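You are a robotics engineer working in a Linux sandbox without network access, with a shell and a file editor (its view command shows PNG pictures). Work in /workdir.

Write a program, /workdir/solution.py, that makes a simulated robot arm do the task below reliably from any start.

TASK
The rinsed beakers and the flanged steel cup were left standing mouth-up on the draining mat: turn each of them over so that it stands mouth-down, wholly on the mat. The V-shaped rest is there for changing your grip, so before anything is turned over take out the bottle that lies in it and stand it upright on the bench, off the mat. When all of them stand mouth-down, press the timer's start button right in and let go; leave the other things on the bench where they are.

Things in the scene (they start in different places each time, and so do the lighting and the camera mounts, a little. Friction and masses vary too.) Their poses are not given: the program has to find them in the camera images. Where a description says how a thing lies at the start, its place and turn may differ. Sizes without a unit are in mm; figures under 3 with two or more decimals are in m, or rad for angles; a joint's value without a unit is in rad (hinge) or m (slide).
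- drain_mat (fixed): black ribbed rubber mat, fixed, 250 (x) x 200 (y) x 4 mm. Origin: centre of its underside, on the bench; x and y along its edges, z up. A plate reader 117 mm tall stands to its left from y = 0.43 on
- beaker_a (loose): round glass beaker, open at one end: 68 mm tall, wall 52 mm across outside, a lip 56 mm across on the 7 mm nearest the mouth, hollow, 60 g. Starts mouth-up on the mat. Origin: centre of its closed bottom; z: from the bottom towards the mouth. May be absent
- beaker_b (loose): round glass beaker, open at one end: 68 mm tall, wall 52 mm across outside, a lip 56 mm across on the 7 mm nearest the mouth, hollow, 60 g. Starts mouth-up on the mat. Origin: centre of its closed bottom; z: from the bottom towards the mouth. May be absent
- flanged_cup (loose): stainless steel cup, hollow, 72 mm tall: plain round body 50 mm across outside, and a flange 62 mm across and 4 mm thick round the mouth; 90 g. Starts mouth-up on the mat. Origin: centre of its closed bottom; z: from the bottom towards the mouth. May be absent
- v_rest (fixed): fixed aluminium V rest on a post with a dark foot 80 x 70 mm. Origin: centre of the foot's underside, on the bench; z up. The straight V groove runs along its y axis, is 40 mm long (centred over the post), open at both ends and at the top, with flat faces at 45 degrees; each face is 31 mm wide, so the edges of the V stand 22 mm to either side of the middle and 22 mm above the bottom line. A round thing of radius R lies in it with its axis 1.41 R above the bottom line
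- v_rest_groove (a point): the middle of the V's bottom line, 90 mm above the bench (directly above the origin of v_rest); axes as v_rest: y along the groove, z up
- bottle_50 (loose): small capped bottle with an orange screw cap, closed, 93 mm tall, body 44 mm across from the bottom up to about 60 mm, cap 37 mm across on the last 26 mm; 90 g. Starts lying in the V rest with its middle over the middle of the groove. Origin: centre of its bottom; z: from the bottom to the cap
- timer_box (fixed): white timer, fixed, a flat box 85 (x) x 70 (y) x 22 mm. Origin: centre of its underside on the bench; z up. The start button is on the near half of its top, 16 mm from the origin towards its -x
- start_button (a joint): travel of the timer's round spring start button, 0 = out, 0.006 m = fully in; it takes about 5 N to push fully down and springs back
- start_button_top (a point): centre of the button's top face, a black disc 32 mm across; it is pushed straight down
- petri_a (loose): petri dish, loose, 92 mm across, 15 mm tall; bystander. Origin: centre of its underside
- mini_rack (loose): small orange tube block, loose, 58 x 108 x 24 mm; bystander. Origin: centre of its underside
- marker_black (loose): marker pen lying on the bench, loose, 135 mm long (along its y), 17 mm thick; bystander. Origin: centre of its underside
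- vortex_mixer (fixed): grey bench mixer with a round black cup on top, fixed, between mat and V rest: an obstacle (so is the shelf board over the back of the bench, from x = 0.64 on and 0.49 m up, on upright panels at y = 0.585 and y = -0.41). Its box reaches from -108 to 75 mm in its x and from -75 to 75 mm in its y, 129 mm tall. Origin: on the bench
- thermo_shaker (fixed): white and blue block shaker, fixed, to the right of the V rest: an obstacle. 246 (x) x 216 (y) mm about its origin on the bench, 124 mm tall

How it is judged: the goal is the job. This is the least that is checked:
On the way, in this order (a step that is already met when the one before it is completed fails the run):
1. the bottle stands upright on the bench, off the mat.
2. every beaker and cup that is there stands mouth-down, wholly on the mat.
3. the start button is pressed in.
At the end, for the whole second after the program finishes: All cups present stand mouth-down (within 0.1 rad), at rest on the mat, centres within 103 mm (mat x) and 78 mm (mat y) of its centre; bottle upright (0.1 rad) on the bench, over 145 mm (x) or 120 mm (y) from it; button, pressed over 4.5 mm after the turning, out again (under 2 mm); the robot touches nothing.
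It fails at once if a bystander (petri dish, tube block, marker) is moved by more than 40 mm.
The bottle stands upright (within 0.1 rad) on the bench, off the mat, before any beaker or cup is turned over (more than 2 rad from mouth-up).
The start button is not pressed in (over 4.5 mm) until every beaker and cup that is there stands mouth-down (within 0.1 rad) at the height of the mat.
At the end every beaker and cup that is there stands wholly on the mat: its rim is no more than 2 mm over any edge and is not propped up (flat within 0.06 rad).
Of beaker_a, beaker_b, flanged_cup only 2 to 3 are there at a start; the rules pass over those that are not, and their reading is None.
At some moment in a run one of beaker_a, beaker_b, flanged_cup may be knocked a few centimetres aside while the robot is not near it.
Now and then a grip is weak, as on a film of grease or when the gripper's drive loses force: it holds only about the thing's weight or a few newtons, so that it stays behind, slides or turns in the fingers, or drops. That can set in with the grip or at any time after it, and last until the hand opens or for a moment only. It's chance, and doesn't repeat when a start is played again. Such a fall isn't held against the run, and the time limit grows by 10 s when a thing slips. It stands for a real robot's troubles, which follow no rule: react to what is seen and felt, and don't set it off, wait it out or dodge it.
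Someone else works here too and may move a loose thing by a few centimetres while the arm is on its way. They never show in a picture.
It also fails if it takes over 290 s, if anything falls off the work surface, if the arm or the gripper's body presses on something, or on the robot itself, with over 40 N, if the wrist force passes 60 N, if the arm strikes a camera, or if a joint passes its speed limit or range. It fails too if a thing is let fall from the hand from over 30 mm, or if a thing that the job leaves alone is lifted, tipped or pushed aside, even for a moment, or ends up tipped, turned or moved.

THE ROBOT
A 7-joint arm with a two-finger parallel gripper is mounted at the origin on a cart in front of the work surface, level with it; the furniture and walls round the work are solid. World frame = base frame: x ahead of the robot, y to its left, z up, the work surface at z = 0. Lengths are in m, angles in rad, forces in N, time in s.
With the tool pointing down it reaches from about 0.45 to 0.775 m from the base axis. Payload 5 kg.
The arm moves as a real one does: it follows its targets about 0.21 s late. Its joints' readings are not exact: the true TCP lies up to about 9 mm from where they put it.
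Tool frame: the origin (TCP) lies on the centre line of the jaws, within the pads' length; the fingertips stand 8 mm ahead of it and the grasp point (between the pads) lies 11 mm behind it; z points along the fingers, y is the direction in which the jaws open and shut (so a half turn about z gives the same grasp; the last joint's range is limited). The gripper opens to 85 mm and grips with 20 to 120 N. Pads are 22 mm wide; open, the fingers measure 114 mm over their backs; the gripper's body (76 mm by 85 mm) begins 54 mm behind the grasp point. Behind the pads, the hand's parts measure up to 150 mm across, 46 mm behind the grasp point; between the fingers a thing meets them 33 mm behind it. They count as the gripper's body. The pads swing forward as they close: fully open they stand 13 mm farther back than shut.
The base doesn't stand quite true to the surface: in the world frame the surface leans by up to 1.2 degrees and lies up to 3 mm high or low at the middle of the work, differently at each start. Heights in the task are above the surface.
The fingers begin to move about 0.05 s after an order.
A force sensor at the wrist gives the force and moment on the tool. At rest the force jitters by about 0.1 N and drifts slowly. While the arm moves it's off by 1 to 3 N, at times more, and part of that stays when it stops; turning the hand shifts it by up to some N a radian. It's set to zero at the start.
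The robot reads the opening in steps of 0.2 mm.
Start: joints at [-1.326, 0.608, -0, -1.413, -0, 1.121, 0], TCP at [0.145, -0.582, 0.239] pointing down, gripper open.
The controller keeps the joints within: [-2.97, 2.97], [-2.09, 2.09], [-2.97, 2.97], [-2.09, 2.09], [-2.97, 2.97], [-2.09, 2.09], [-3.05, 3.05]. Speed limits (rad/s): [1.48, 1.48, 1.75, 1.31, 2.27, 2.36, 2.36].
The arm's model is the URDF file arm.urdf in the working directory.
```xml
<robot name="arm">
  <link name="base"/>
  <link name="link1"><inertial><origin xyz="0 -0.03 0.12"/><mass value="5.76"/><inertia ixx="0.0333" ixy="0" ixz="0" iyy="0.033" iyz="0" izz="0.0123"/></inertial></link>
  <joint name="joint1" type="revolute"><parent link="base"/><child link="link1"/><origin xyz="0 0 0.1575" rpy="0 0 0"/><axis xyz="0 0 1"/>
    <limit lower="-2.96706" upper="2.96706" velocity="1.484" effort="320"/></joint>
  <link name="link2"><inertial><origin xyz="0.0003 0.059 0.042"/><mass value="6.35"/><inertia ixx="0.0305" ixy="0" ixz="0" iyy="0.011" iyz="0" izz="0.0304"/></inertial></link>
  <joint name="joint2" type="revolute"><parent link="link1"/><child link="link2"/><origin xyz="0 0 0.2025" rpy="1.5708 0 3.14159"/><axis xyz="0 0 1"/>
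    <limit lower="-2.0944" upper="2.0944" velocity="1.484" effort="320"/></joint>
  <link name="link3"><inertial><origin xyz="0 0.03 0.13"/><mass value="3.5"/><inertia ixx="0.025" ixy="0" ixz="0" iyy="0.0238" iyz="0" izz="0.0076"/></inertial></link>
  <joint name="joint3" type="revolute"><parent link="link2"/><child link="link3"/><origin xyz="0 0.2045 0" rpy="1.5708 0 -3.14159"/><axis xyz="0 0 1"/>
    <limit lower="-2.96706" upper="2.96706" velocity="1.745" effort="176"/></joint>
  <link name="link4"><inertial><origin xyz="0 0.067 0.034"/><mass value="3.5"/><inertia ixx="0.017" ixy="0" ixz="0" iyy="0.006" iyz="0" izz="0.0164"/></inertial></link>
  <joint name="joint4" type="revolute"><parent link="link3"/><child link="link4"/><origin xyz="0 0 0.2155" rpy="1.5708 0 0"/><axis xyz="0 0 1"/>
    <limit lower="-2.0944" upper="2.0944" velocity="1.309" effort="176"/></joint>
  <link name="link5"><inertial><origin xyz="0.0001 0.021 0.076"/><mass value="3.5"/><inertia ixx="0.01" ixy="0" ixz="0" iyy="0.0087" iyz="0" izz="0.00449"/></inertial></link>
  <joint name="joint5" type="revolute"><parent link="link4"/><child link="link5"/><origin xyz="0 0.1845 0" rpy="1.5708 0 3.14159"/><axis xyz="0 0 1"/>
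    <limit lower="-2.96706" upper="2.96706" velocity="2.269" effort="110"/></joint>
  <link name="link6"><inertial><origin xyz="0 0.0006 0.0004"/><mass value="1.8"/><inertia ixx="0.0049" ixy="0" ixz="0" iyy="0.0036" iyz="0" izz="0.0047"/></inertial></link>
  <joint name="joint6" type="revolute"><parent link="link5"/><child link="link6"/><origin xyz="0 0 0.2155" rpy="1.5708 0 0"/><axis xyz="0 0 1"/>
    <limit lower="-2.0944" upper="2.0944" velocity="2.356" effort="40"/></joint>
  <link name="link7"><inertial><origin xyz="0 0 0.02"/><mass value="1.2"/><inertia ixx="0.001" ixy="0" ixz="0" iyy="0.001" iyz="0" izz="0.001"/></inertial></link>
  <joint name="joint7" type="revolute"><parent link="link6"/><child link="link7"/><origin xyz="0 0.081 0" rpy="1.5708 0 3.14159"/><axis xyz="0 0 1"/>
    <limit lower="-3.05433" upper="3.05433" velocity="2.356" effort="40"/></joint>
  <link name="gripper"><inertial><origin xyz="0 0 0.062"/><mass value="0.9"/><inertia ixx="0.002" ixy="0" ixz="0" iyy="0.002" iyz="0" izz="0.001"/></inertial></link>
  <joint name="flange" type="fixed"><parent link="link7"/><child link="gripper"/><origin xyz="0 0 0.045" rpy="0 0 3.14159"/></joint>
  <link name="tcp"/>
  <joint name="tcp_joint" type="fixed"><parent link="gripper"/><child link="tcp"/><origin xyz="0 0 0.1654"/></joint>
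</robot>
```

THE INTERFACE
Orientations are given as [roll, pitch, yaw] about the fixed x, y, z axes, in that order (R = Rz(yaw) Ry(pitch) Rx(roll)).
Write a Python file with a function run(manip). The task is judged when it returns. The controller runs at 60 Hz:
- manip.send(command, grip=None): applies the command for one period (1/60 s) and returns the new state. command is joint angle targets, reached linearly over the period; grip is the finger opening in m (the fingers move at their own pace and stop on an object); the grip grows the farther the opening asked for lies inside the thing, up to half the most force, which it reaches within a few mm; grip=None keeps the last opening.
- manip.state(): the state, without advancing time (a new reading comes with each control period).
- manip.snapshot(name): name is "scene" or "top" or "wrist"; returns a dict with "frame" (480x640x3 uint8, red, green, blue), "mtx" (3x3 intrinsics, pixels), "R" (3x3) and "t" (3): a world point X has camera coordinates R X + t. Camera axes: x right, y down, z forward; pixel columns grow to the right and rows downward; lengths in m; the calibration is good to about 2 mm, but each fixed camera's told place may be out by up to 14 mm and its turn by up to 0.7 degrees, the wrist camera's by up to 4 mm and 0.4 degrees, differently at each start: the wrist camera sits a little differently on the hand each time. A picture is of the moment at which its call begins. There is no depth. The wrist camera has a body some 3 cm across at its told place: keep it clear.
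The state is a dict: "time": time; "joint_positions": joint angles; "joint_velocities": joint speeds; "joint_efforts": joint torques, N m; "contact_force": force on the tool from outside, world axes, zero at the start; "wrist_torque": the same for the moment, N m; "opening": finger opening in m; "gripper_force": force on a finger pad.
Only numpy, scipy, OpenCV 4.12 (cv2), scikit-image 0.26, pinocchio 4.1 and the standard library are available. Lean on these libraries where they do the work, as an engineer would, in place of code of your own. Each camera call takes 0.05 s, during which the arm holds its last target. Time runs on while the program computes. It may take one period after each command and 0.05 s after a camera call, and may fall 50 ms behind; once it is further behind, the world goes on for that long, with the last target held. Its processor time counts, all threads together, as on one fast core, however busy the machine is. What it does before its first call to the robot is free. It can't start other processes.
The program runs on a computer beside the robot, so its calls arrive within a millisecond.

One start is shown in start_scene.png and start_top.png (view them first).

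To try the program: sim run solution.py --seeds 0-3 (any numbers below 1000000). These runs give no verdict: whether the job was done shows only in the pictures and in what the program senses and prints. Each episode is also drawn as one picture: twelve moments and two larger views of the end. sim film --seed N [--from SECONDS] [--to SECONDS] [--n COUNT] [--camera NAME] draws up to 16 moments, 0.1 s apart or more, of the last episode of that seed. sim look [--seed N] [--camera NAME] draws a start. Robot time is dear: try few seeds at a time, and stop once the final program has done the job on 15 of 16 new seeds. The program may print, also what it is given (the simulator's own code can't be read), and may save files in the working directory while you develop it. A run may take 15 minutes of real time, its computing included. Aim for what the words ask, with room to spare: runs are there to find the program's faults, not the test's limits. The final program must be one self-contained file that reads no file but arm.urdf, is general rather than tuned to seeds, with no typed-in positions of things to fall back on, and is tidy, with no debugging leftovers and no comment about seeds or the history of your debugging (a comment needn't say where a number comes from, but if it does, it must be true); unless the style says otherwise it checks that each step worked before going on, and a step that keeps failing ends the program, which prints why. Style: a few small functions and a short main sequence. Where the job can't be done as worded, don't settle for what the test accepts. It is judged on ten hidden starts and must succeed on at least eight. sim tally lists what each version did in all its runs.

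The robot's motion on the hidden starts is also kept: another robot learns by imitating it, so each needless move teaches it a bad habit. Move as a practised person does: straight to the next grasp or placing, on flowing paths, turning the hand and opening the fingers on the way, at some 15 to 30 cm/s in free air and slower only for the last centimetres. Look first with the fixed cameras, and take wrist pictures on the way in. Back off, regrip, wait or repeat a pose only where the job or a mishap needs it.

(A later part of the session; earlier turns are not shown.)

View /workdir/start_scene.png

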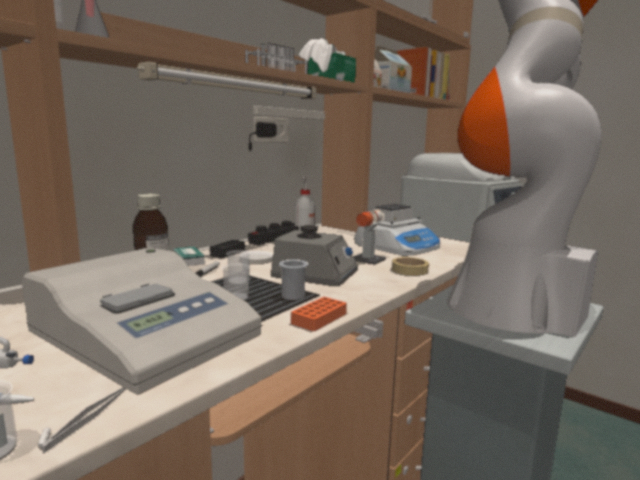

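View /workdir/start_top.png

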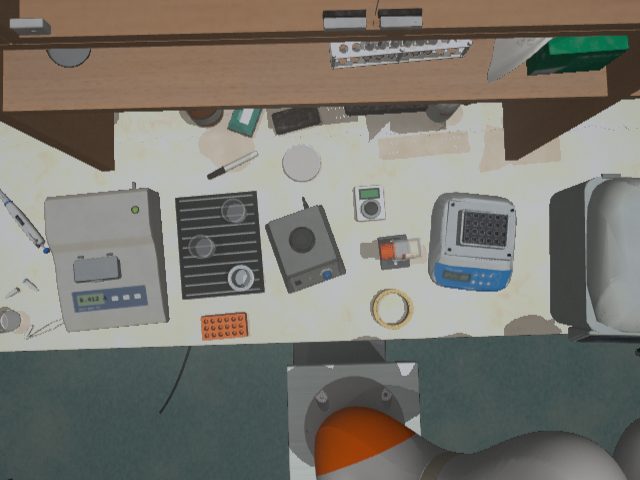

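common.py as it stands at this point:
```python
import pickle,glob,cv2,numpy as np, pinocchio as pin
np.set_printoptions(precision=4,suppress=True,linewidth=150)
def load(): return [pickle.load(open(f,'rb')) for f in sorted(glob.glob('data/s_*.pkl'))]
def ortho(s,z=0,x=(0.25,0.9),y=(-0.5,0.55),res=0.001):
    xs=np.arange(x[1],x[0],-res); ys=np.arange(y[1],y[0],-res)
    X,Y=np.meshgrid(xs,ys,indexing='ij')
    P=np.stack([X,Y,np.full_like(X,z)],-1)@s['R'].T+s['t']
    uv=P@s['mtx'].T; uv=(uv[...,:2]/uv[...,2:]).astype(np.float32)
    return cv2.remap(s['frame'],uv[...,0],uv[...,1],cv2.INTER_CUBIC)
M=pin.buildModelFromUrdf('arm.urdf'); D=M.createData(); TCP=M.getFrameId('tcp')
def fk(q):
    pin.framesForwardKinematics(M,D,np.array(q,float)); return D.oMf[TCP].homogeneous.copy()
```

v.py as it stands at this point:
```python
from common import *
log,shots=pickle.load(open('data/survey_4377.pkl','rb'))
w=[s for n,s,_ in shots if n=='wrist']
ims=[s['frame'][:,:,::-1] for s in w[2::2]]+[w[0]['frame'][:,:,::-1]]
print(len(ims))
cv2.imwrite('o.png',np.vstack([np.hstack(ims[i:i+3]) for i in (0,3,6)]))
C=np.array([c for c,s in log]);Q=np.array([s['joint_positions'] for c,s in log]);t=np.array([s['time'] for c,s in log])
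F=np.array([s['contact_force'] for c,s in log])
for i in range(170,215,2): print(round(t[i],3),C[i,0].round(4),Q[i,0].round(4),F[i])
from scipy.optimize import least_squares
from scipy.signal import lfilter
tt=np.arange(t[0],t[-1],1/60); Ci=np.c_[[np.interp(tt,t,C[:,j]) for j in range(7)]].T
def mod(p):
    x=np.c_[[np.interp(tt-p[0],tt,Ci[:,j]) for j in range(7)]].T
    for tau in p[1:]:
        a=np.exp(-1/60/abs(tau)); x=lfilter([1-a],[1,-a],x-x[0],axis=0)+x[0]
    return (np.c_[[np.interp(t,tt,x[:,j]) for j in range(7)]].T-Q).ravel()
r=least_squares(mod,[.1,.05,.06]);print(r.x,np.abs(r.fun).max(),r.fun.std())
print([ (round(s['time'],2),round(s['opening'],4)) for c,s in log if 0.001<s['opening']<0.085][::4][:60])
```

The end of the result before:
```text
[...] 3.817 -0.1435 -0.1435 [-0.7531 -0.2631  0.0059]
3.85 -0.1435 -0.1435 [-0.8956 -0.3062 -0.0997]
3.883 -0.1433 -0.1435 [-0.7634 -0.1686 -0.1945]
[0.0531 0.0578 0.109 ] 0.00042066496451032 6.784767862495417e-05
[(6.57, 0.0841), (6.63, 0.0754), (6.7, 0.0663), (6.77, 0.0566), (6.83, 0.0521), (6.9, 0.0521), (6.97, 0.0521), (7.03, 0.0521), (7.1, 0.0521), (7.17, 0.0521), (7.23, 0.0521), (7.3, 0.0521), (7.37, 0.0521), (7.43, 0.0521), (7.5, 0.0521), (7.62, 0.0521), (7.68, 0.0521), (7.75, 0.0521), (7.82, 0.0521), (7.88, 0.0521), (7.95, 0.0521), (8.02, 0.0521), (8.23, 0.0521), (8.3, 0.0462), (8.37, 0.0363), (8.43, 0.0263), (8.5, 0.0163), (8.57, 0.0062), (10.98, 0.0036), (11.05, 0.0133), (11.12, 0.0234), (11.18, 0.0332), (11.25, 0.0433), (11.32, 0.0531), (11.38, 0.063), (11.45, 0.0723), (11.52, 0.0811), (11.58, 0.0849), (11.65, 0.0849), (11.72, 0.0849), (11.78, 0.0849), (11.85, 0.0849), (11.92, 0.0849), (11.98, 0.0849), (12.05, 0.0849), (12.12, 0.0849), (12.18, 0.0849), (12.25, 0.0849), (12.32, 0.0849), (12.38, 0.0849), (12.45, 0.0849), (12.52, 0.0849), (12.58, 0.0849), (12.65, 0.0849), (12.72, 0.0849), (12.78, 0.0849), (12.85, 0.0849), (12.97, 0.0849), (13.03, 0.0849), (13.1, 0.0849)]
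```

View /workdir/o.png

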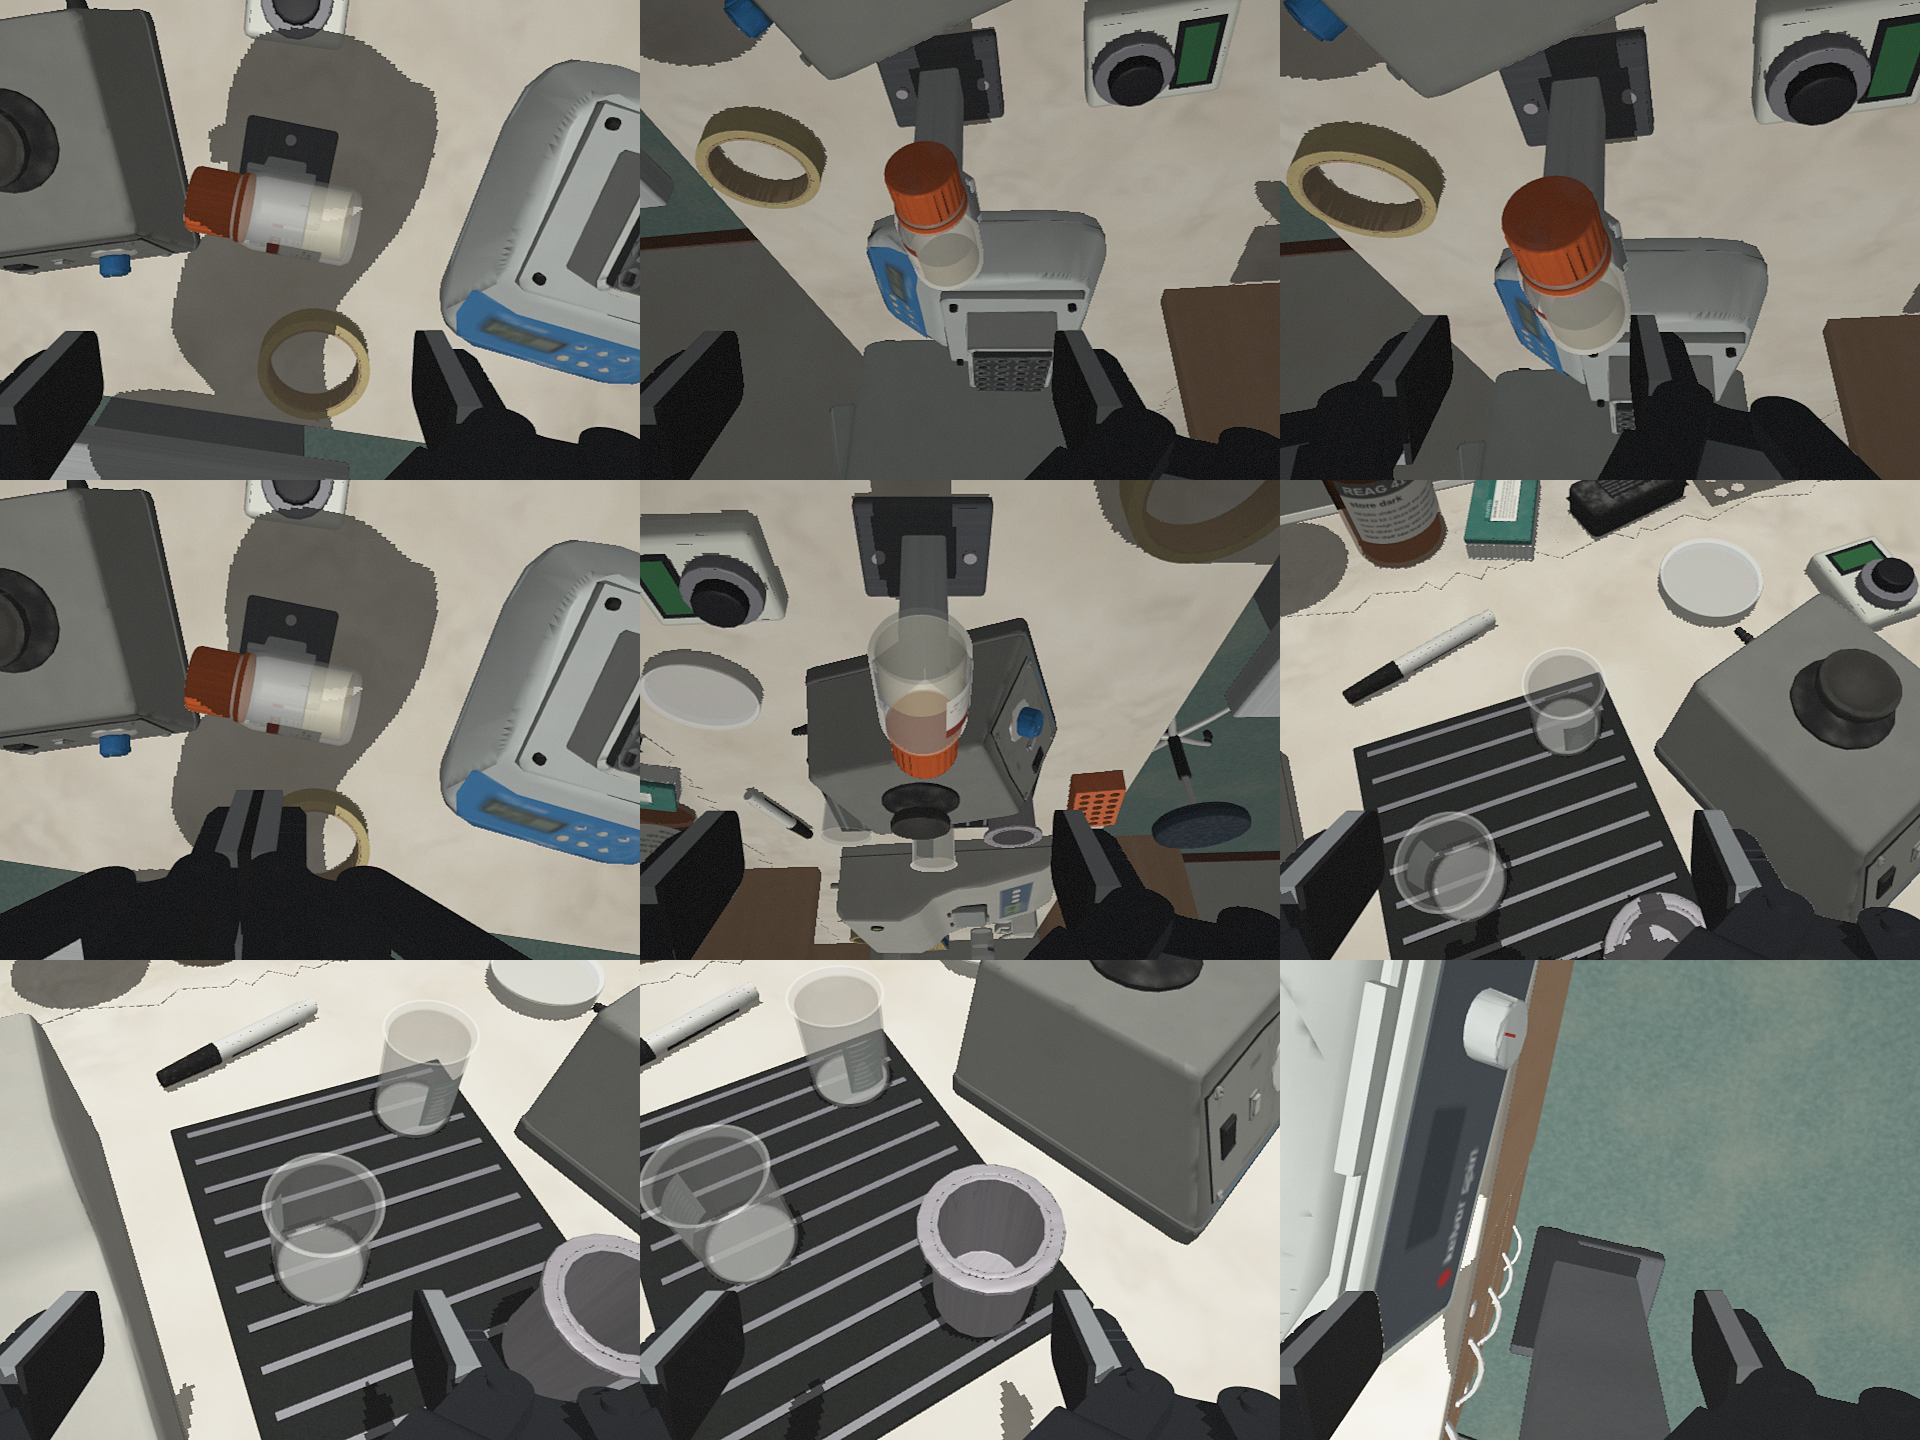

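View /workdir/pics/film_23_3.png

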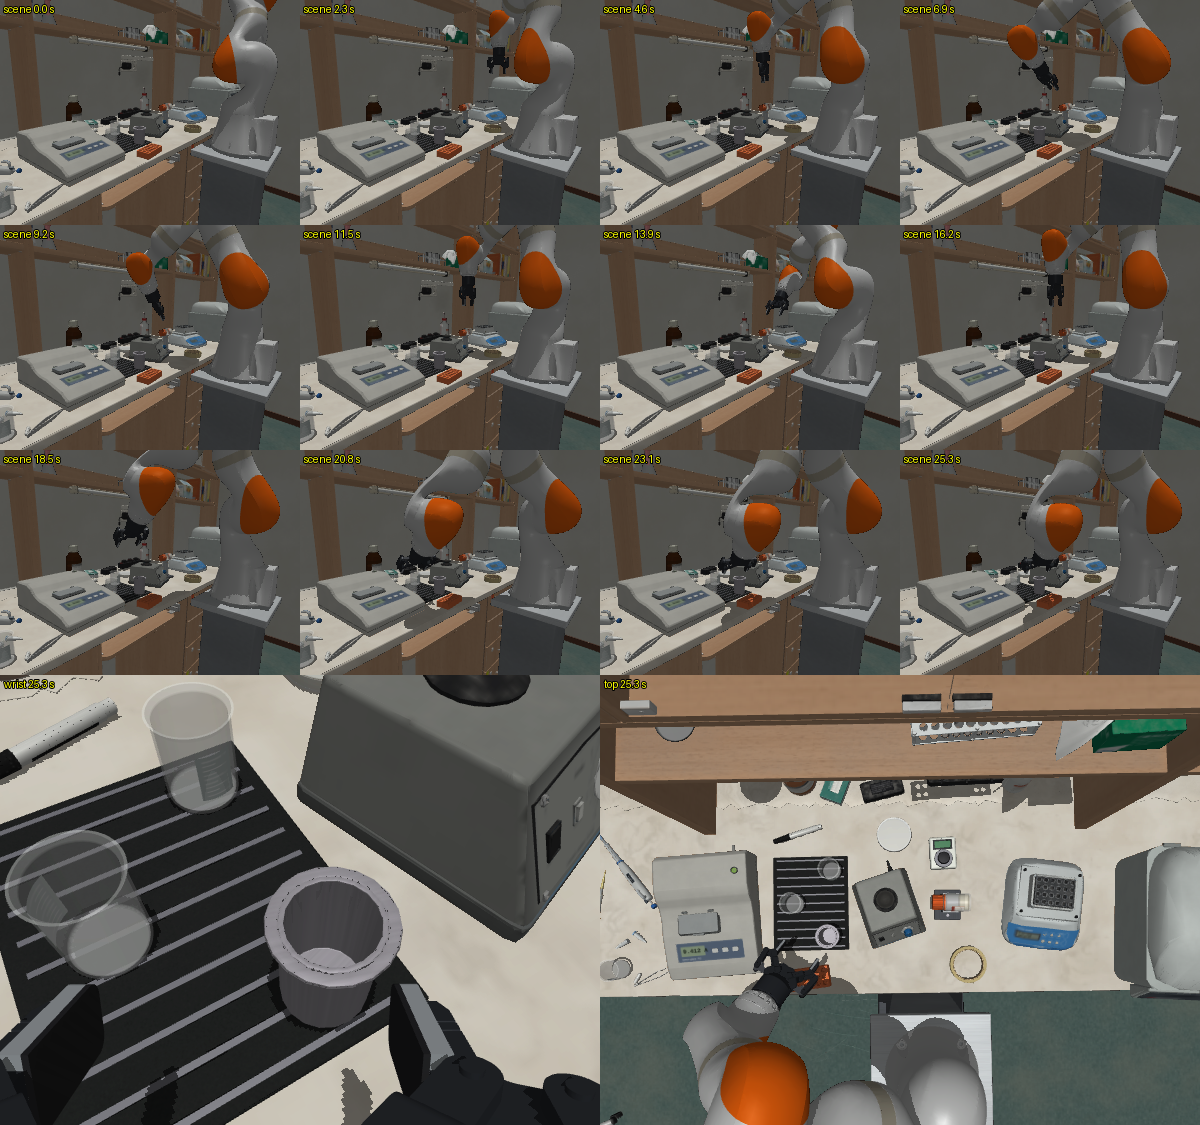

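```bash
cd /workdir; cat > v.py <<'E'
from common import *
log,shots=pickle.load(open('data/survey_4377.pkl','rb'))
w=[s for n,s,_ in shots if n=='wrist'][2::2]
tp=[s for n,s,_ in shots if n=='top'][1:]
def z(s,x,y,n=210): return cv2.resize(s['frame'][y:y+n,x:x+n,::-1],(630,630),interpolation=cv2.INTER_CUBIC)
st=load()[0]['wrist']
ims=[z(w[6],220,170),z(w[7],245,185),z(w[2],190,160),z(w[4],180,0),z(w[2],430,0),z(w[0],170,95),z(st,0,270),z(st,360,270),z(w[3],150,270)]
cv2.imwrite('o.png',np.vstack([np.hstack(ims[i:i+3]) for i in (0,3,6)]))
ims=[s['frame'][:,:,::-1] for s in tp]+[tp[0]['frame']]
cv2.imwrite('o2.png',np.vstack([np.hstack(ims[i:i+3]) for i in (0,3,6)]))
# collision moment on seed 5
a=np.array([-0.2119,0.4321,0,-1.5915,0,1.118,-0.3865]);b=np.array([0.3073,0.6873,0,-1.4794,-0.618,1.3864,-0.8421])
for s in (0.2,0.3,0.4,0.5,0.6,0.7):
    T=fk(a+(b-a)*(10*s**3-15*s**4+6*s**5)); print(round(3.82+2*s+.21,2),T[:3,3]-.2914*T[:3,2])
for n,s,stt in shots[2:8]:
    if n=='wrist':
        C=np.eye(4);C[:3,:3]=s['R'].T;C[:3,3]=-s['R'].T@s['t'];print((np.linalg.inv(fk(stt['joint_positions']))@C)[:3,3])
import scipy;print(scipy.__version__,np.__version__)
E
python v.py
```

View /workdir/o.png

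View /workdir/o2.png

```text
4.43 [ 0.5308 -0.0976  0.5608]
4.63 [ 0.5427 -0.0694  0.5504]
4.83 [ 0.5569 -0.0262  0.5348]
5.03 [0.5686 0.0271 0.5157]
5.23 [0.5744 0.0824 0.4959]
5.43 [0.5744 0.13   0.4787]
[ 0.0716  0.0194 -0.1351]
[ 0.0726  0.0161 -0.1348]
[ 0.0713  0.0168 -0.1345]
[ 0.0726  0.0161 -0.1348]
1.16.1 2.3.5
```

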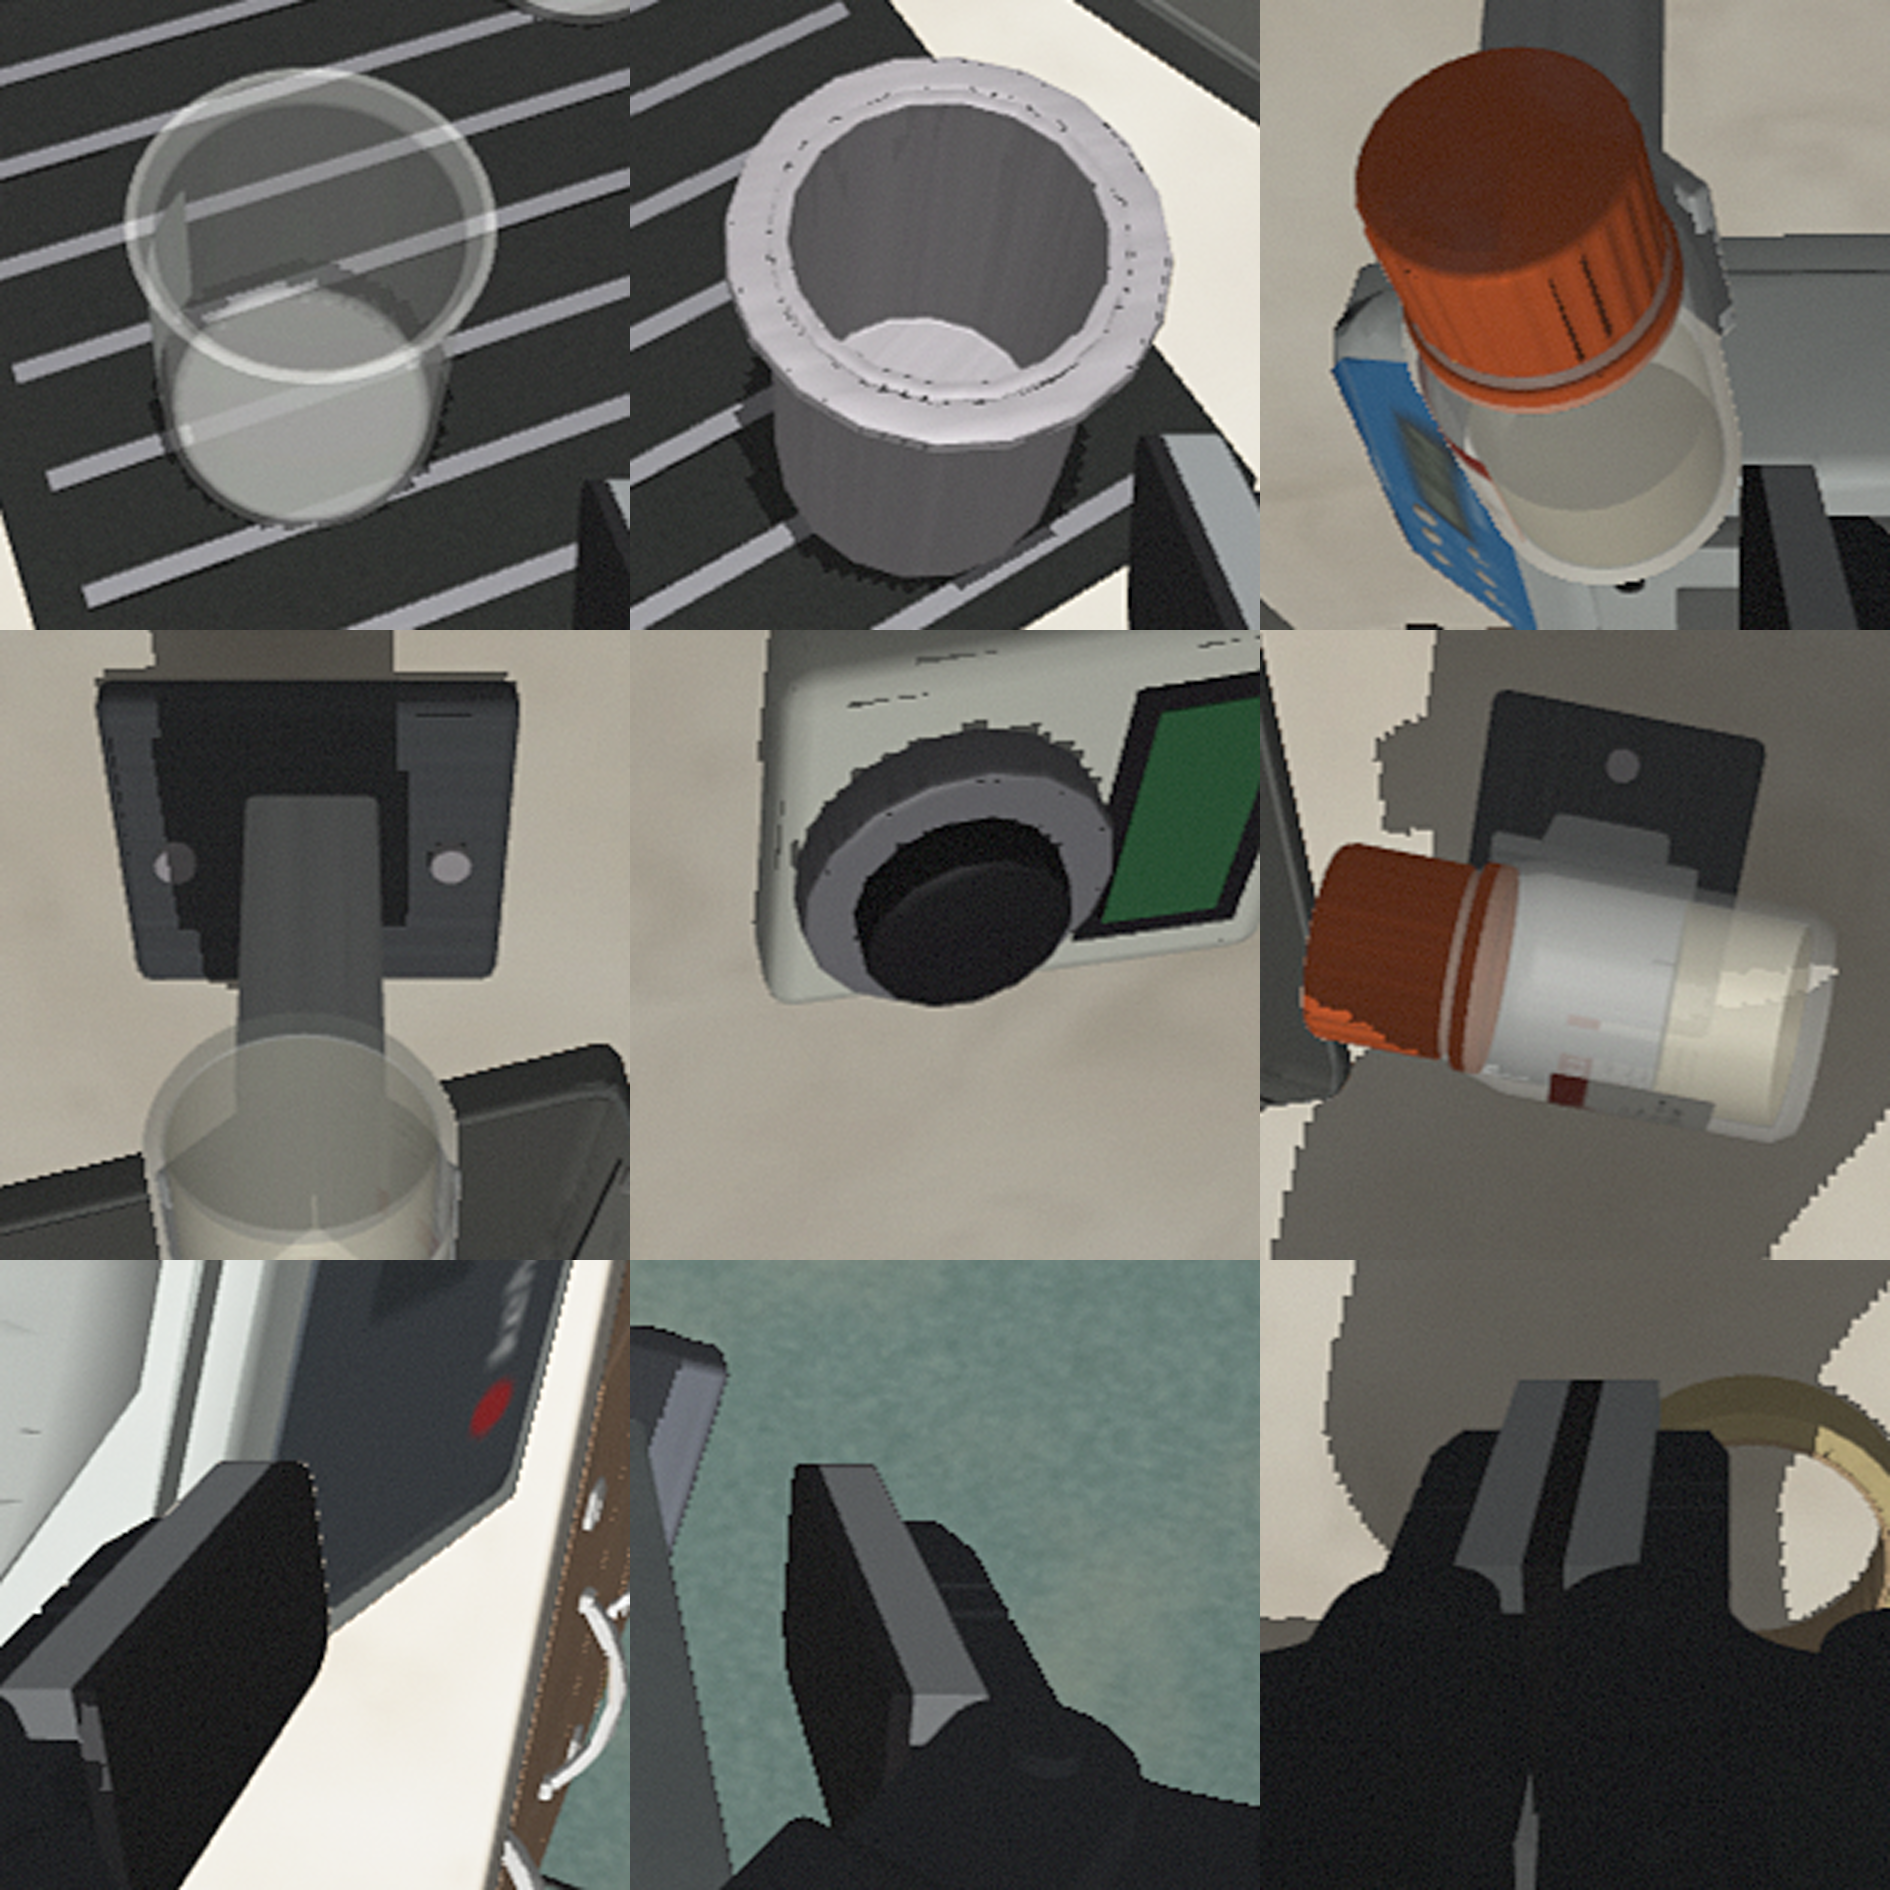

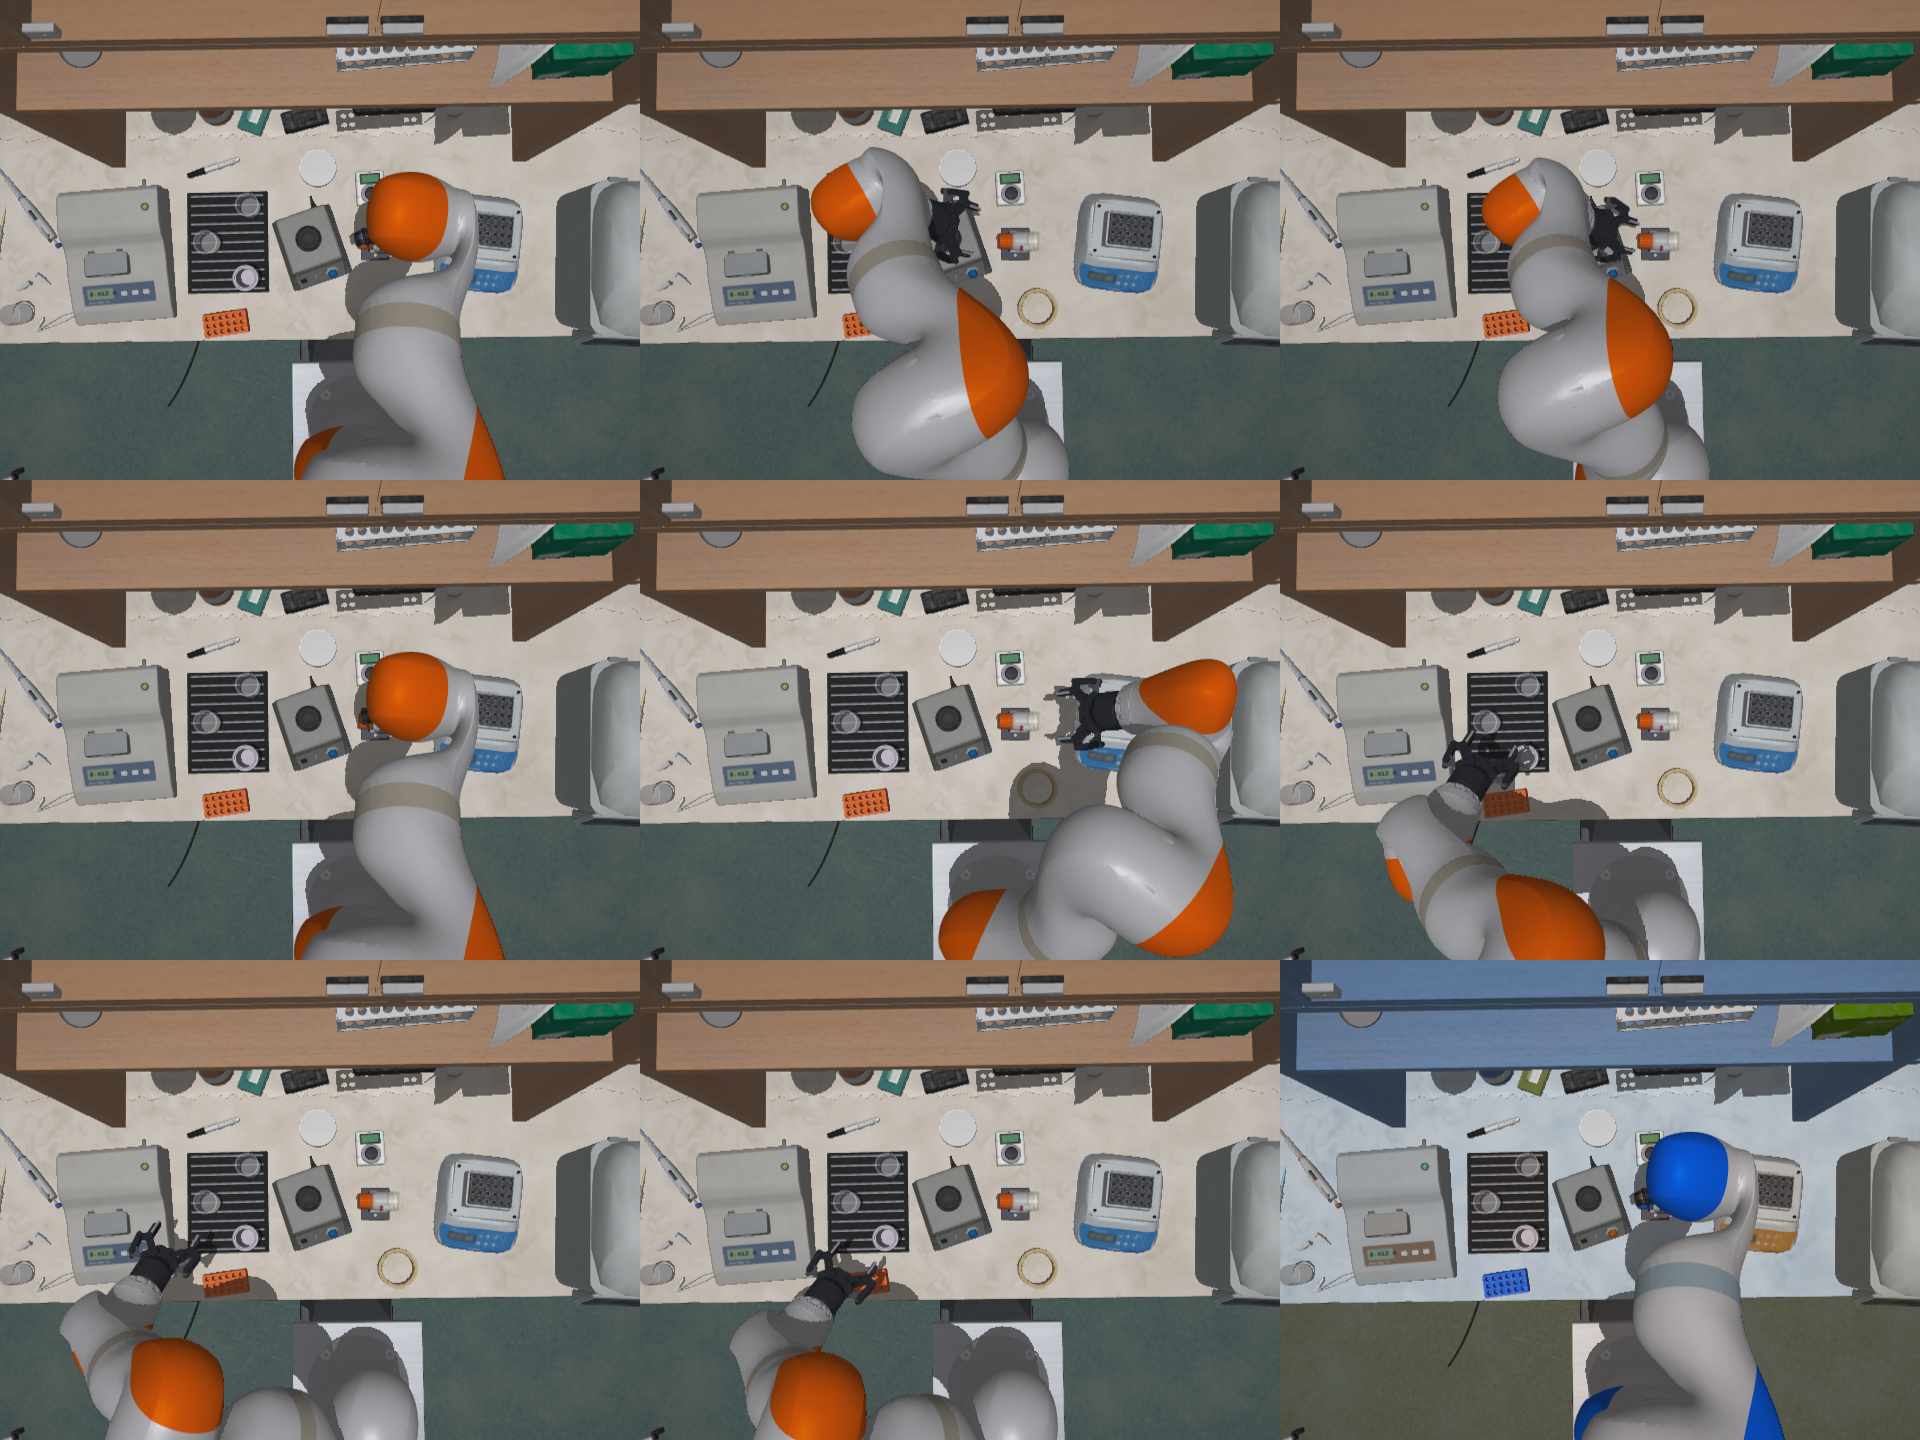

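```bash
cd /workdir; cat > vis.py <<'E'
import cv2, numpy as np
from collections import namedtuple
from scipy.optimize import differential_evolution
from scipy.spatial.transform import Rotation
from scipy.stats import qmc
cv2.setNumThreads(1)
X,Y,Z=np.eye(3)
BINS=8
SOBOL = qmc.Sobol(4, rng=0).random(4096) * 2 - 1
def unit(v): return v/np.linalg.norm(v,axis=-1,keepdims=True)
def pose(position, rotvec=(0,0,0)):
    T=np.eye(4); T[:3,:3]=Rotation.from_rotvec(rotvec).as_matrix(); T[:3,3]=position; return T
class View:
    def __init__(self, shot, blur=1.0, lo=12, hi=24, frame=None):
        self.frame=shot['frame'] if frame is None else frame
        self.P=shot['mtx']@np.c_[shot['R'],shot['t']]
        self.eye=-shot['R'].T@shot['t']
        smooth=cv2.GaussianBlur(self.frame,(0,0),blur)
        dx,dy=cv2.Sobel(smooth,cv2.CV_16S,1,0),cv2.Sobel(smooth,cv2.CV_16S,0,1)
        v,u=np.nonzero(cv2.Canny(dx,dy,lo,hi,L2gradient=True))
        double=np.angle(((dx[v,u]+1j*dy[v,u])**2).sum(1))
        maps=np.ones((BINS,480,640),np.uint8)
        for k in range(BINS):
            along=np.cos(double-2*np.pi*k/BINS)<-0.77
            maps[k,v[along],u[along]]=0
        self.gaps=np.vstack([cv2.distanceTransform(m,cv2.DIST_L2,3) for m in maps])
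    def project(self,p):
        h=p@self.P[:,:3].T+self.P[:,3]
        return h[...,:2]/h[...,2:]
    def match(self,points,bins,soft):
        uv=self.project(points).astype(np.float32)
        u,v=uv[...,0],uv[...,1]
        gap=cv2.remap(self.gaps,u,v+(480*bins).astype(np.float32),cv2.INTER_LINEAR)
        return (((u>1)&(u<638)&(v>1)&(v<478))*soft/(soft+gap)).mean(-1)
def ring(s,r,n=32):
    a=np.arange(n)*2*np.pi/n; c,si=np.cos(a),np.sin(a)
    return np.c_[r*c,r*si,np.full(n,s),-si,c,0*a]
def line(a,b,n=8):
    a,b=np.array(a),np.array(b)
    return np.c_[a+np.outer((np.arange(n)+.5)/n,b-a),np.tile(unit(b-a),(n,1))]
def fit(view,outline,guesses,spans,tries=1024,it=25):
    """spans: up to 4 rows (shift xyz, turn xyz) in world axes"""
    spans=np.array(spans,float); k=len(spans)
    def scorer(T):
        o=outline((view.eye-T[:3,3])@T[:3,:3])
        p,t=o[:,:3]@T[:3,:3].T,o[:,3:]@T[:3,:3].T
        d=view.project(p+T[:3,3]+1e-3*t)-view.project(p+T[:3,3])
        bins=np.round(np.arctan2(d[:,1],d[:,0])*BINS/np.pi)%BINS
        def score(c,soft):
            m=c@spans
            return view.match(p@Rotation.from_rotvec(m[:,3:]).as_matrix().transpose(0,2,1)+(T[:3,3]+m[:,:3])[:,None],bins,soft)
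        return score
    S=SOBOL[:tries,:k]
    sc=[scorer(T) for T in guesses]; r=[s(S,3.) for s in sc]
    i=int(np.argmax([x.max() for x in r]))
    res=differential_evolution(lambda c:-sc[i](c.T,1.5),[(-1,1)]*k,init=S[np.argsort(-r[i])[:32]],maxiter=it,tol=0,polish=False,vectorized=True,updating='deferred',rng=0,recombination=.9)
    m=res.x@spans; T=pose(guesses[i][:3,3]+m[:3],m[3:]); T[:3,:3]=T[:3,:3]@guesses[i][:3,:3]
    return T,-res.fun
def rnd(rings,walls,opaque):
    def f(eye):
        out=[]
        side=unit(eye*[1,1,0]); 
        for s,r,kind in rings:
            o=ring(s,r)
            if opaque and (eye[2]-s)*np.sign(s)<0: o=o[(o[:,:2]@side[:2]>0)&(kind=='o')]
            out.append(o)
        for s0,s1,r in walls:
            a=np.arccos(min(1,r/np.hypot(*eye[:2])))
            for sg in (-1,1):
                e=r*(np.cos(a)*side+sg*np.sin(a)*np.cross(Z,side)); out.append(line(e+s0*Z,e+s1*Z))
        return np.vstack(out)
    return f
def draw(view,outline,T,im,col=(0,0,255),k=1,off=(0,0)):
    o=outline((view.eye-T[:3,3])@T[:3,:3])
    for u in view.project(o[:,:3]@T[:3,:3].T+T[:3,3]): cv2.circle(im,tuple(np.round((u-off+.5)*k-.5).astype(int)),1+(k>2),col,-1)
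def shift(x,y,z): return np.c_[np.diag([x,y,z]),np.zeros((3,3))]
E
cat > v.py <<'E'
from common import *
from vis import *
import time
log,shots=pickle.load(open('data/survey_4377.pkl','rb'))
w=[s for n,s,_ in shots if n=='wrist'][2::2]
t=time.process_time();V=[View(s) for s in w];print((time.process_time()-t)/8)
beak=rnd([(.0335,.028,'o'),(-.031,.024,'i')],[(-.03,.026,.026)],False)
steel=rnd([(.035,.031,'o'),(.036,.0225,'i'),(-.036,.025,'o')],[(-.034,.01,.025)],True)
cap=rnd([(.0465,.017,'o'),(.021,.0185,'o')],[(.026,.044,.0178)],True)
ims=[]
for i,jobs in [(5,[(beak,.55,.27,.038),(beak,.455,.37,.038)]),(6,[(beak,.55,.27,.038),(beak,.455,.37,.038),(steel,.37,.27,.04)]),(7,[(beak,.55,.27,.038),(beak,.455,.37,.038),(steel,.37,.27,.04)]),(0,[(cap,.438,-.063,.12)]),(1,[(cap,.438,-.063,.12)]),(2,[(cap,.438,-.063,.12)])]:
    im=w[i]['frame'][:,:,::-1].copy()
    for o,*p in jobs:
        t=time.process_time()
        T,s=fit(V[i],o,[pose(p,(-np.pi/2,0,0) if o is cap else (0,0,0))],shift(.045,.045,.015),2048);print(i,T[:3,3],round(s,3),round(time.process_time()-t,3))
        draw(V[i],o,T,im)
    ims.append(im)
for i in (2,6,7): ims.append(cv2.cvtColor(255*(V[i].gaps.reshape(8,480,640).min(0)==0).astype(np.uint8),cv2.COLOR_GRAY2BGR))
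cv2.imwrite('o.png',np.vstack([np.hstack(ims[i:i+3]) for i in (0,3,6)]))
E
OMP_NUM_THREADS=1 python v.py
```

View /workdir/o.png

```text
0.035499243624999996
5 [0.5363 0.2556 0.0403] 0.72 0.024
5 [0.4497 0.3558 0.0341] 0.652 0.021
6 [0.5365 0.2565 0.0424] 0.72 0.023
6 [0.4504 0.355  0.0381] 0.693 0.024
6 [0.3648 0.2564 0.0335] 0.408 0.03
7 [0.5396 0.2565 0.0371] 0.73 0.021
7 [0.4492 0.3567 0.0389] 0.698 0.03
7 [0.3624 0.26   0.0367] 0.679 0.035
0 [ 0.442  -0.0586  0.1339] 0.765 0.024
1 [ 0.4418 -0.0471  0.1275] 0.677 0.031
2 [ 0.4415 -0.0488  0.1251] 0.655 0.034
```

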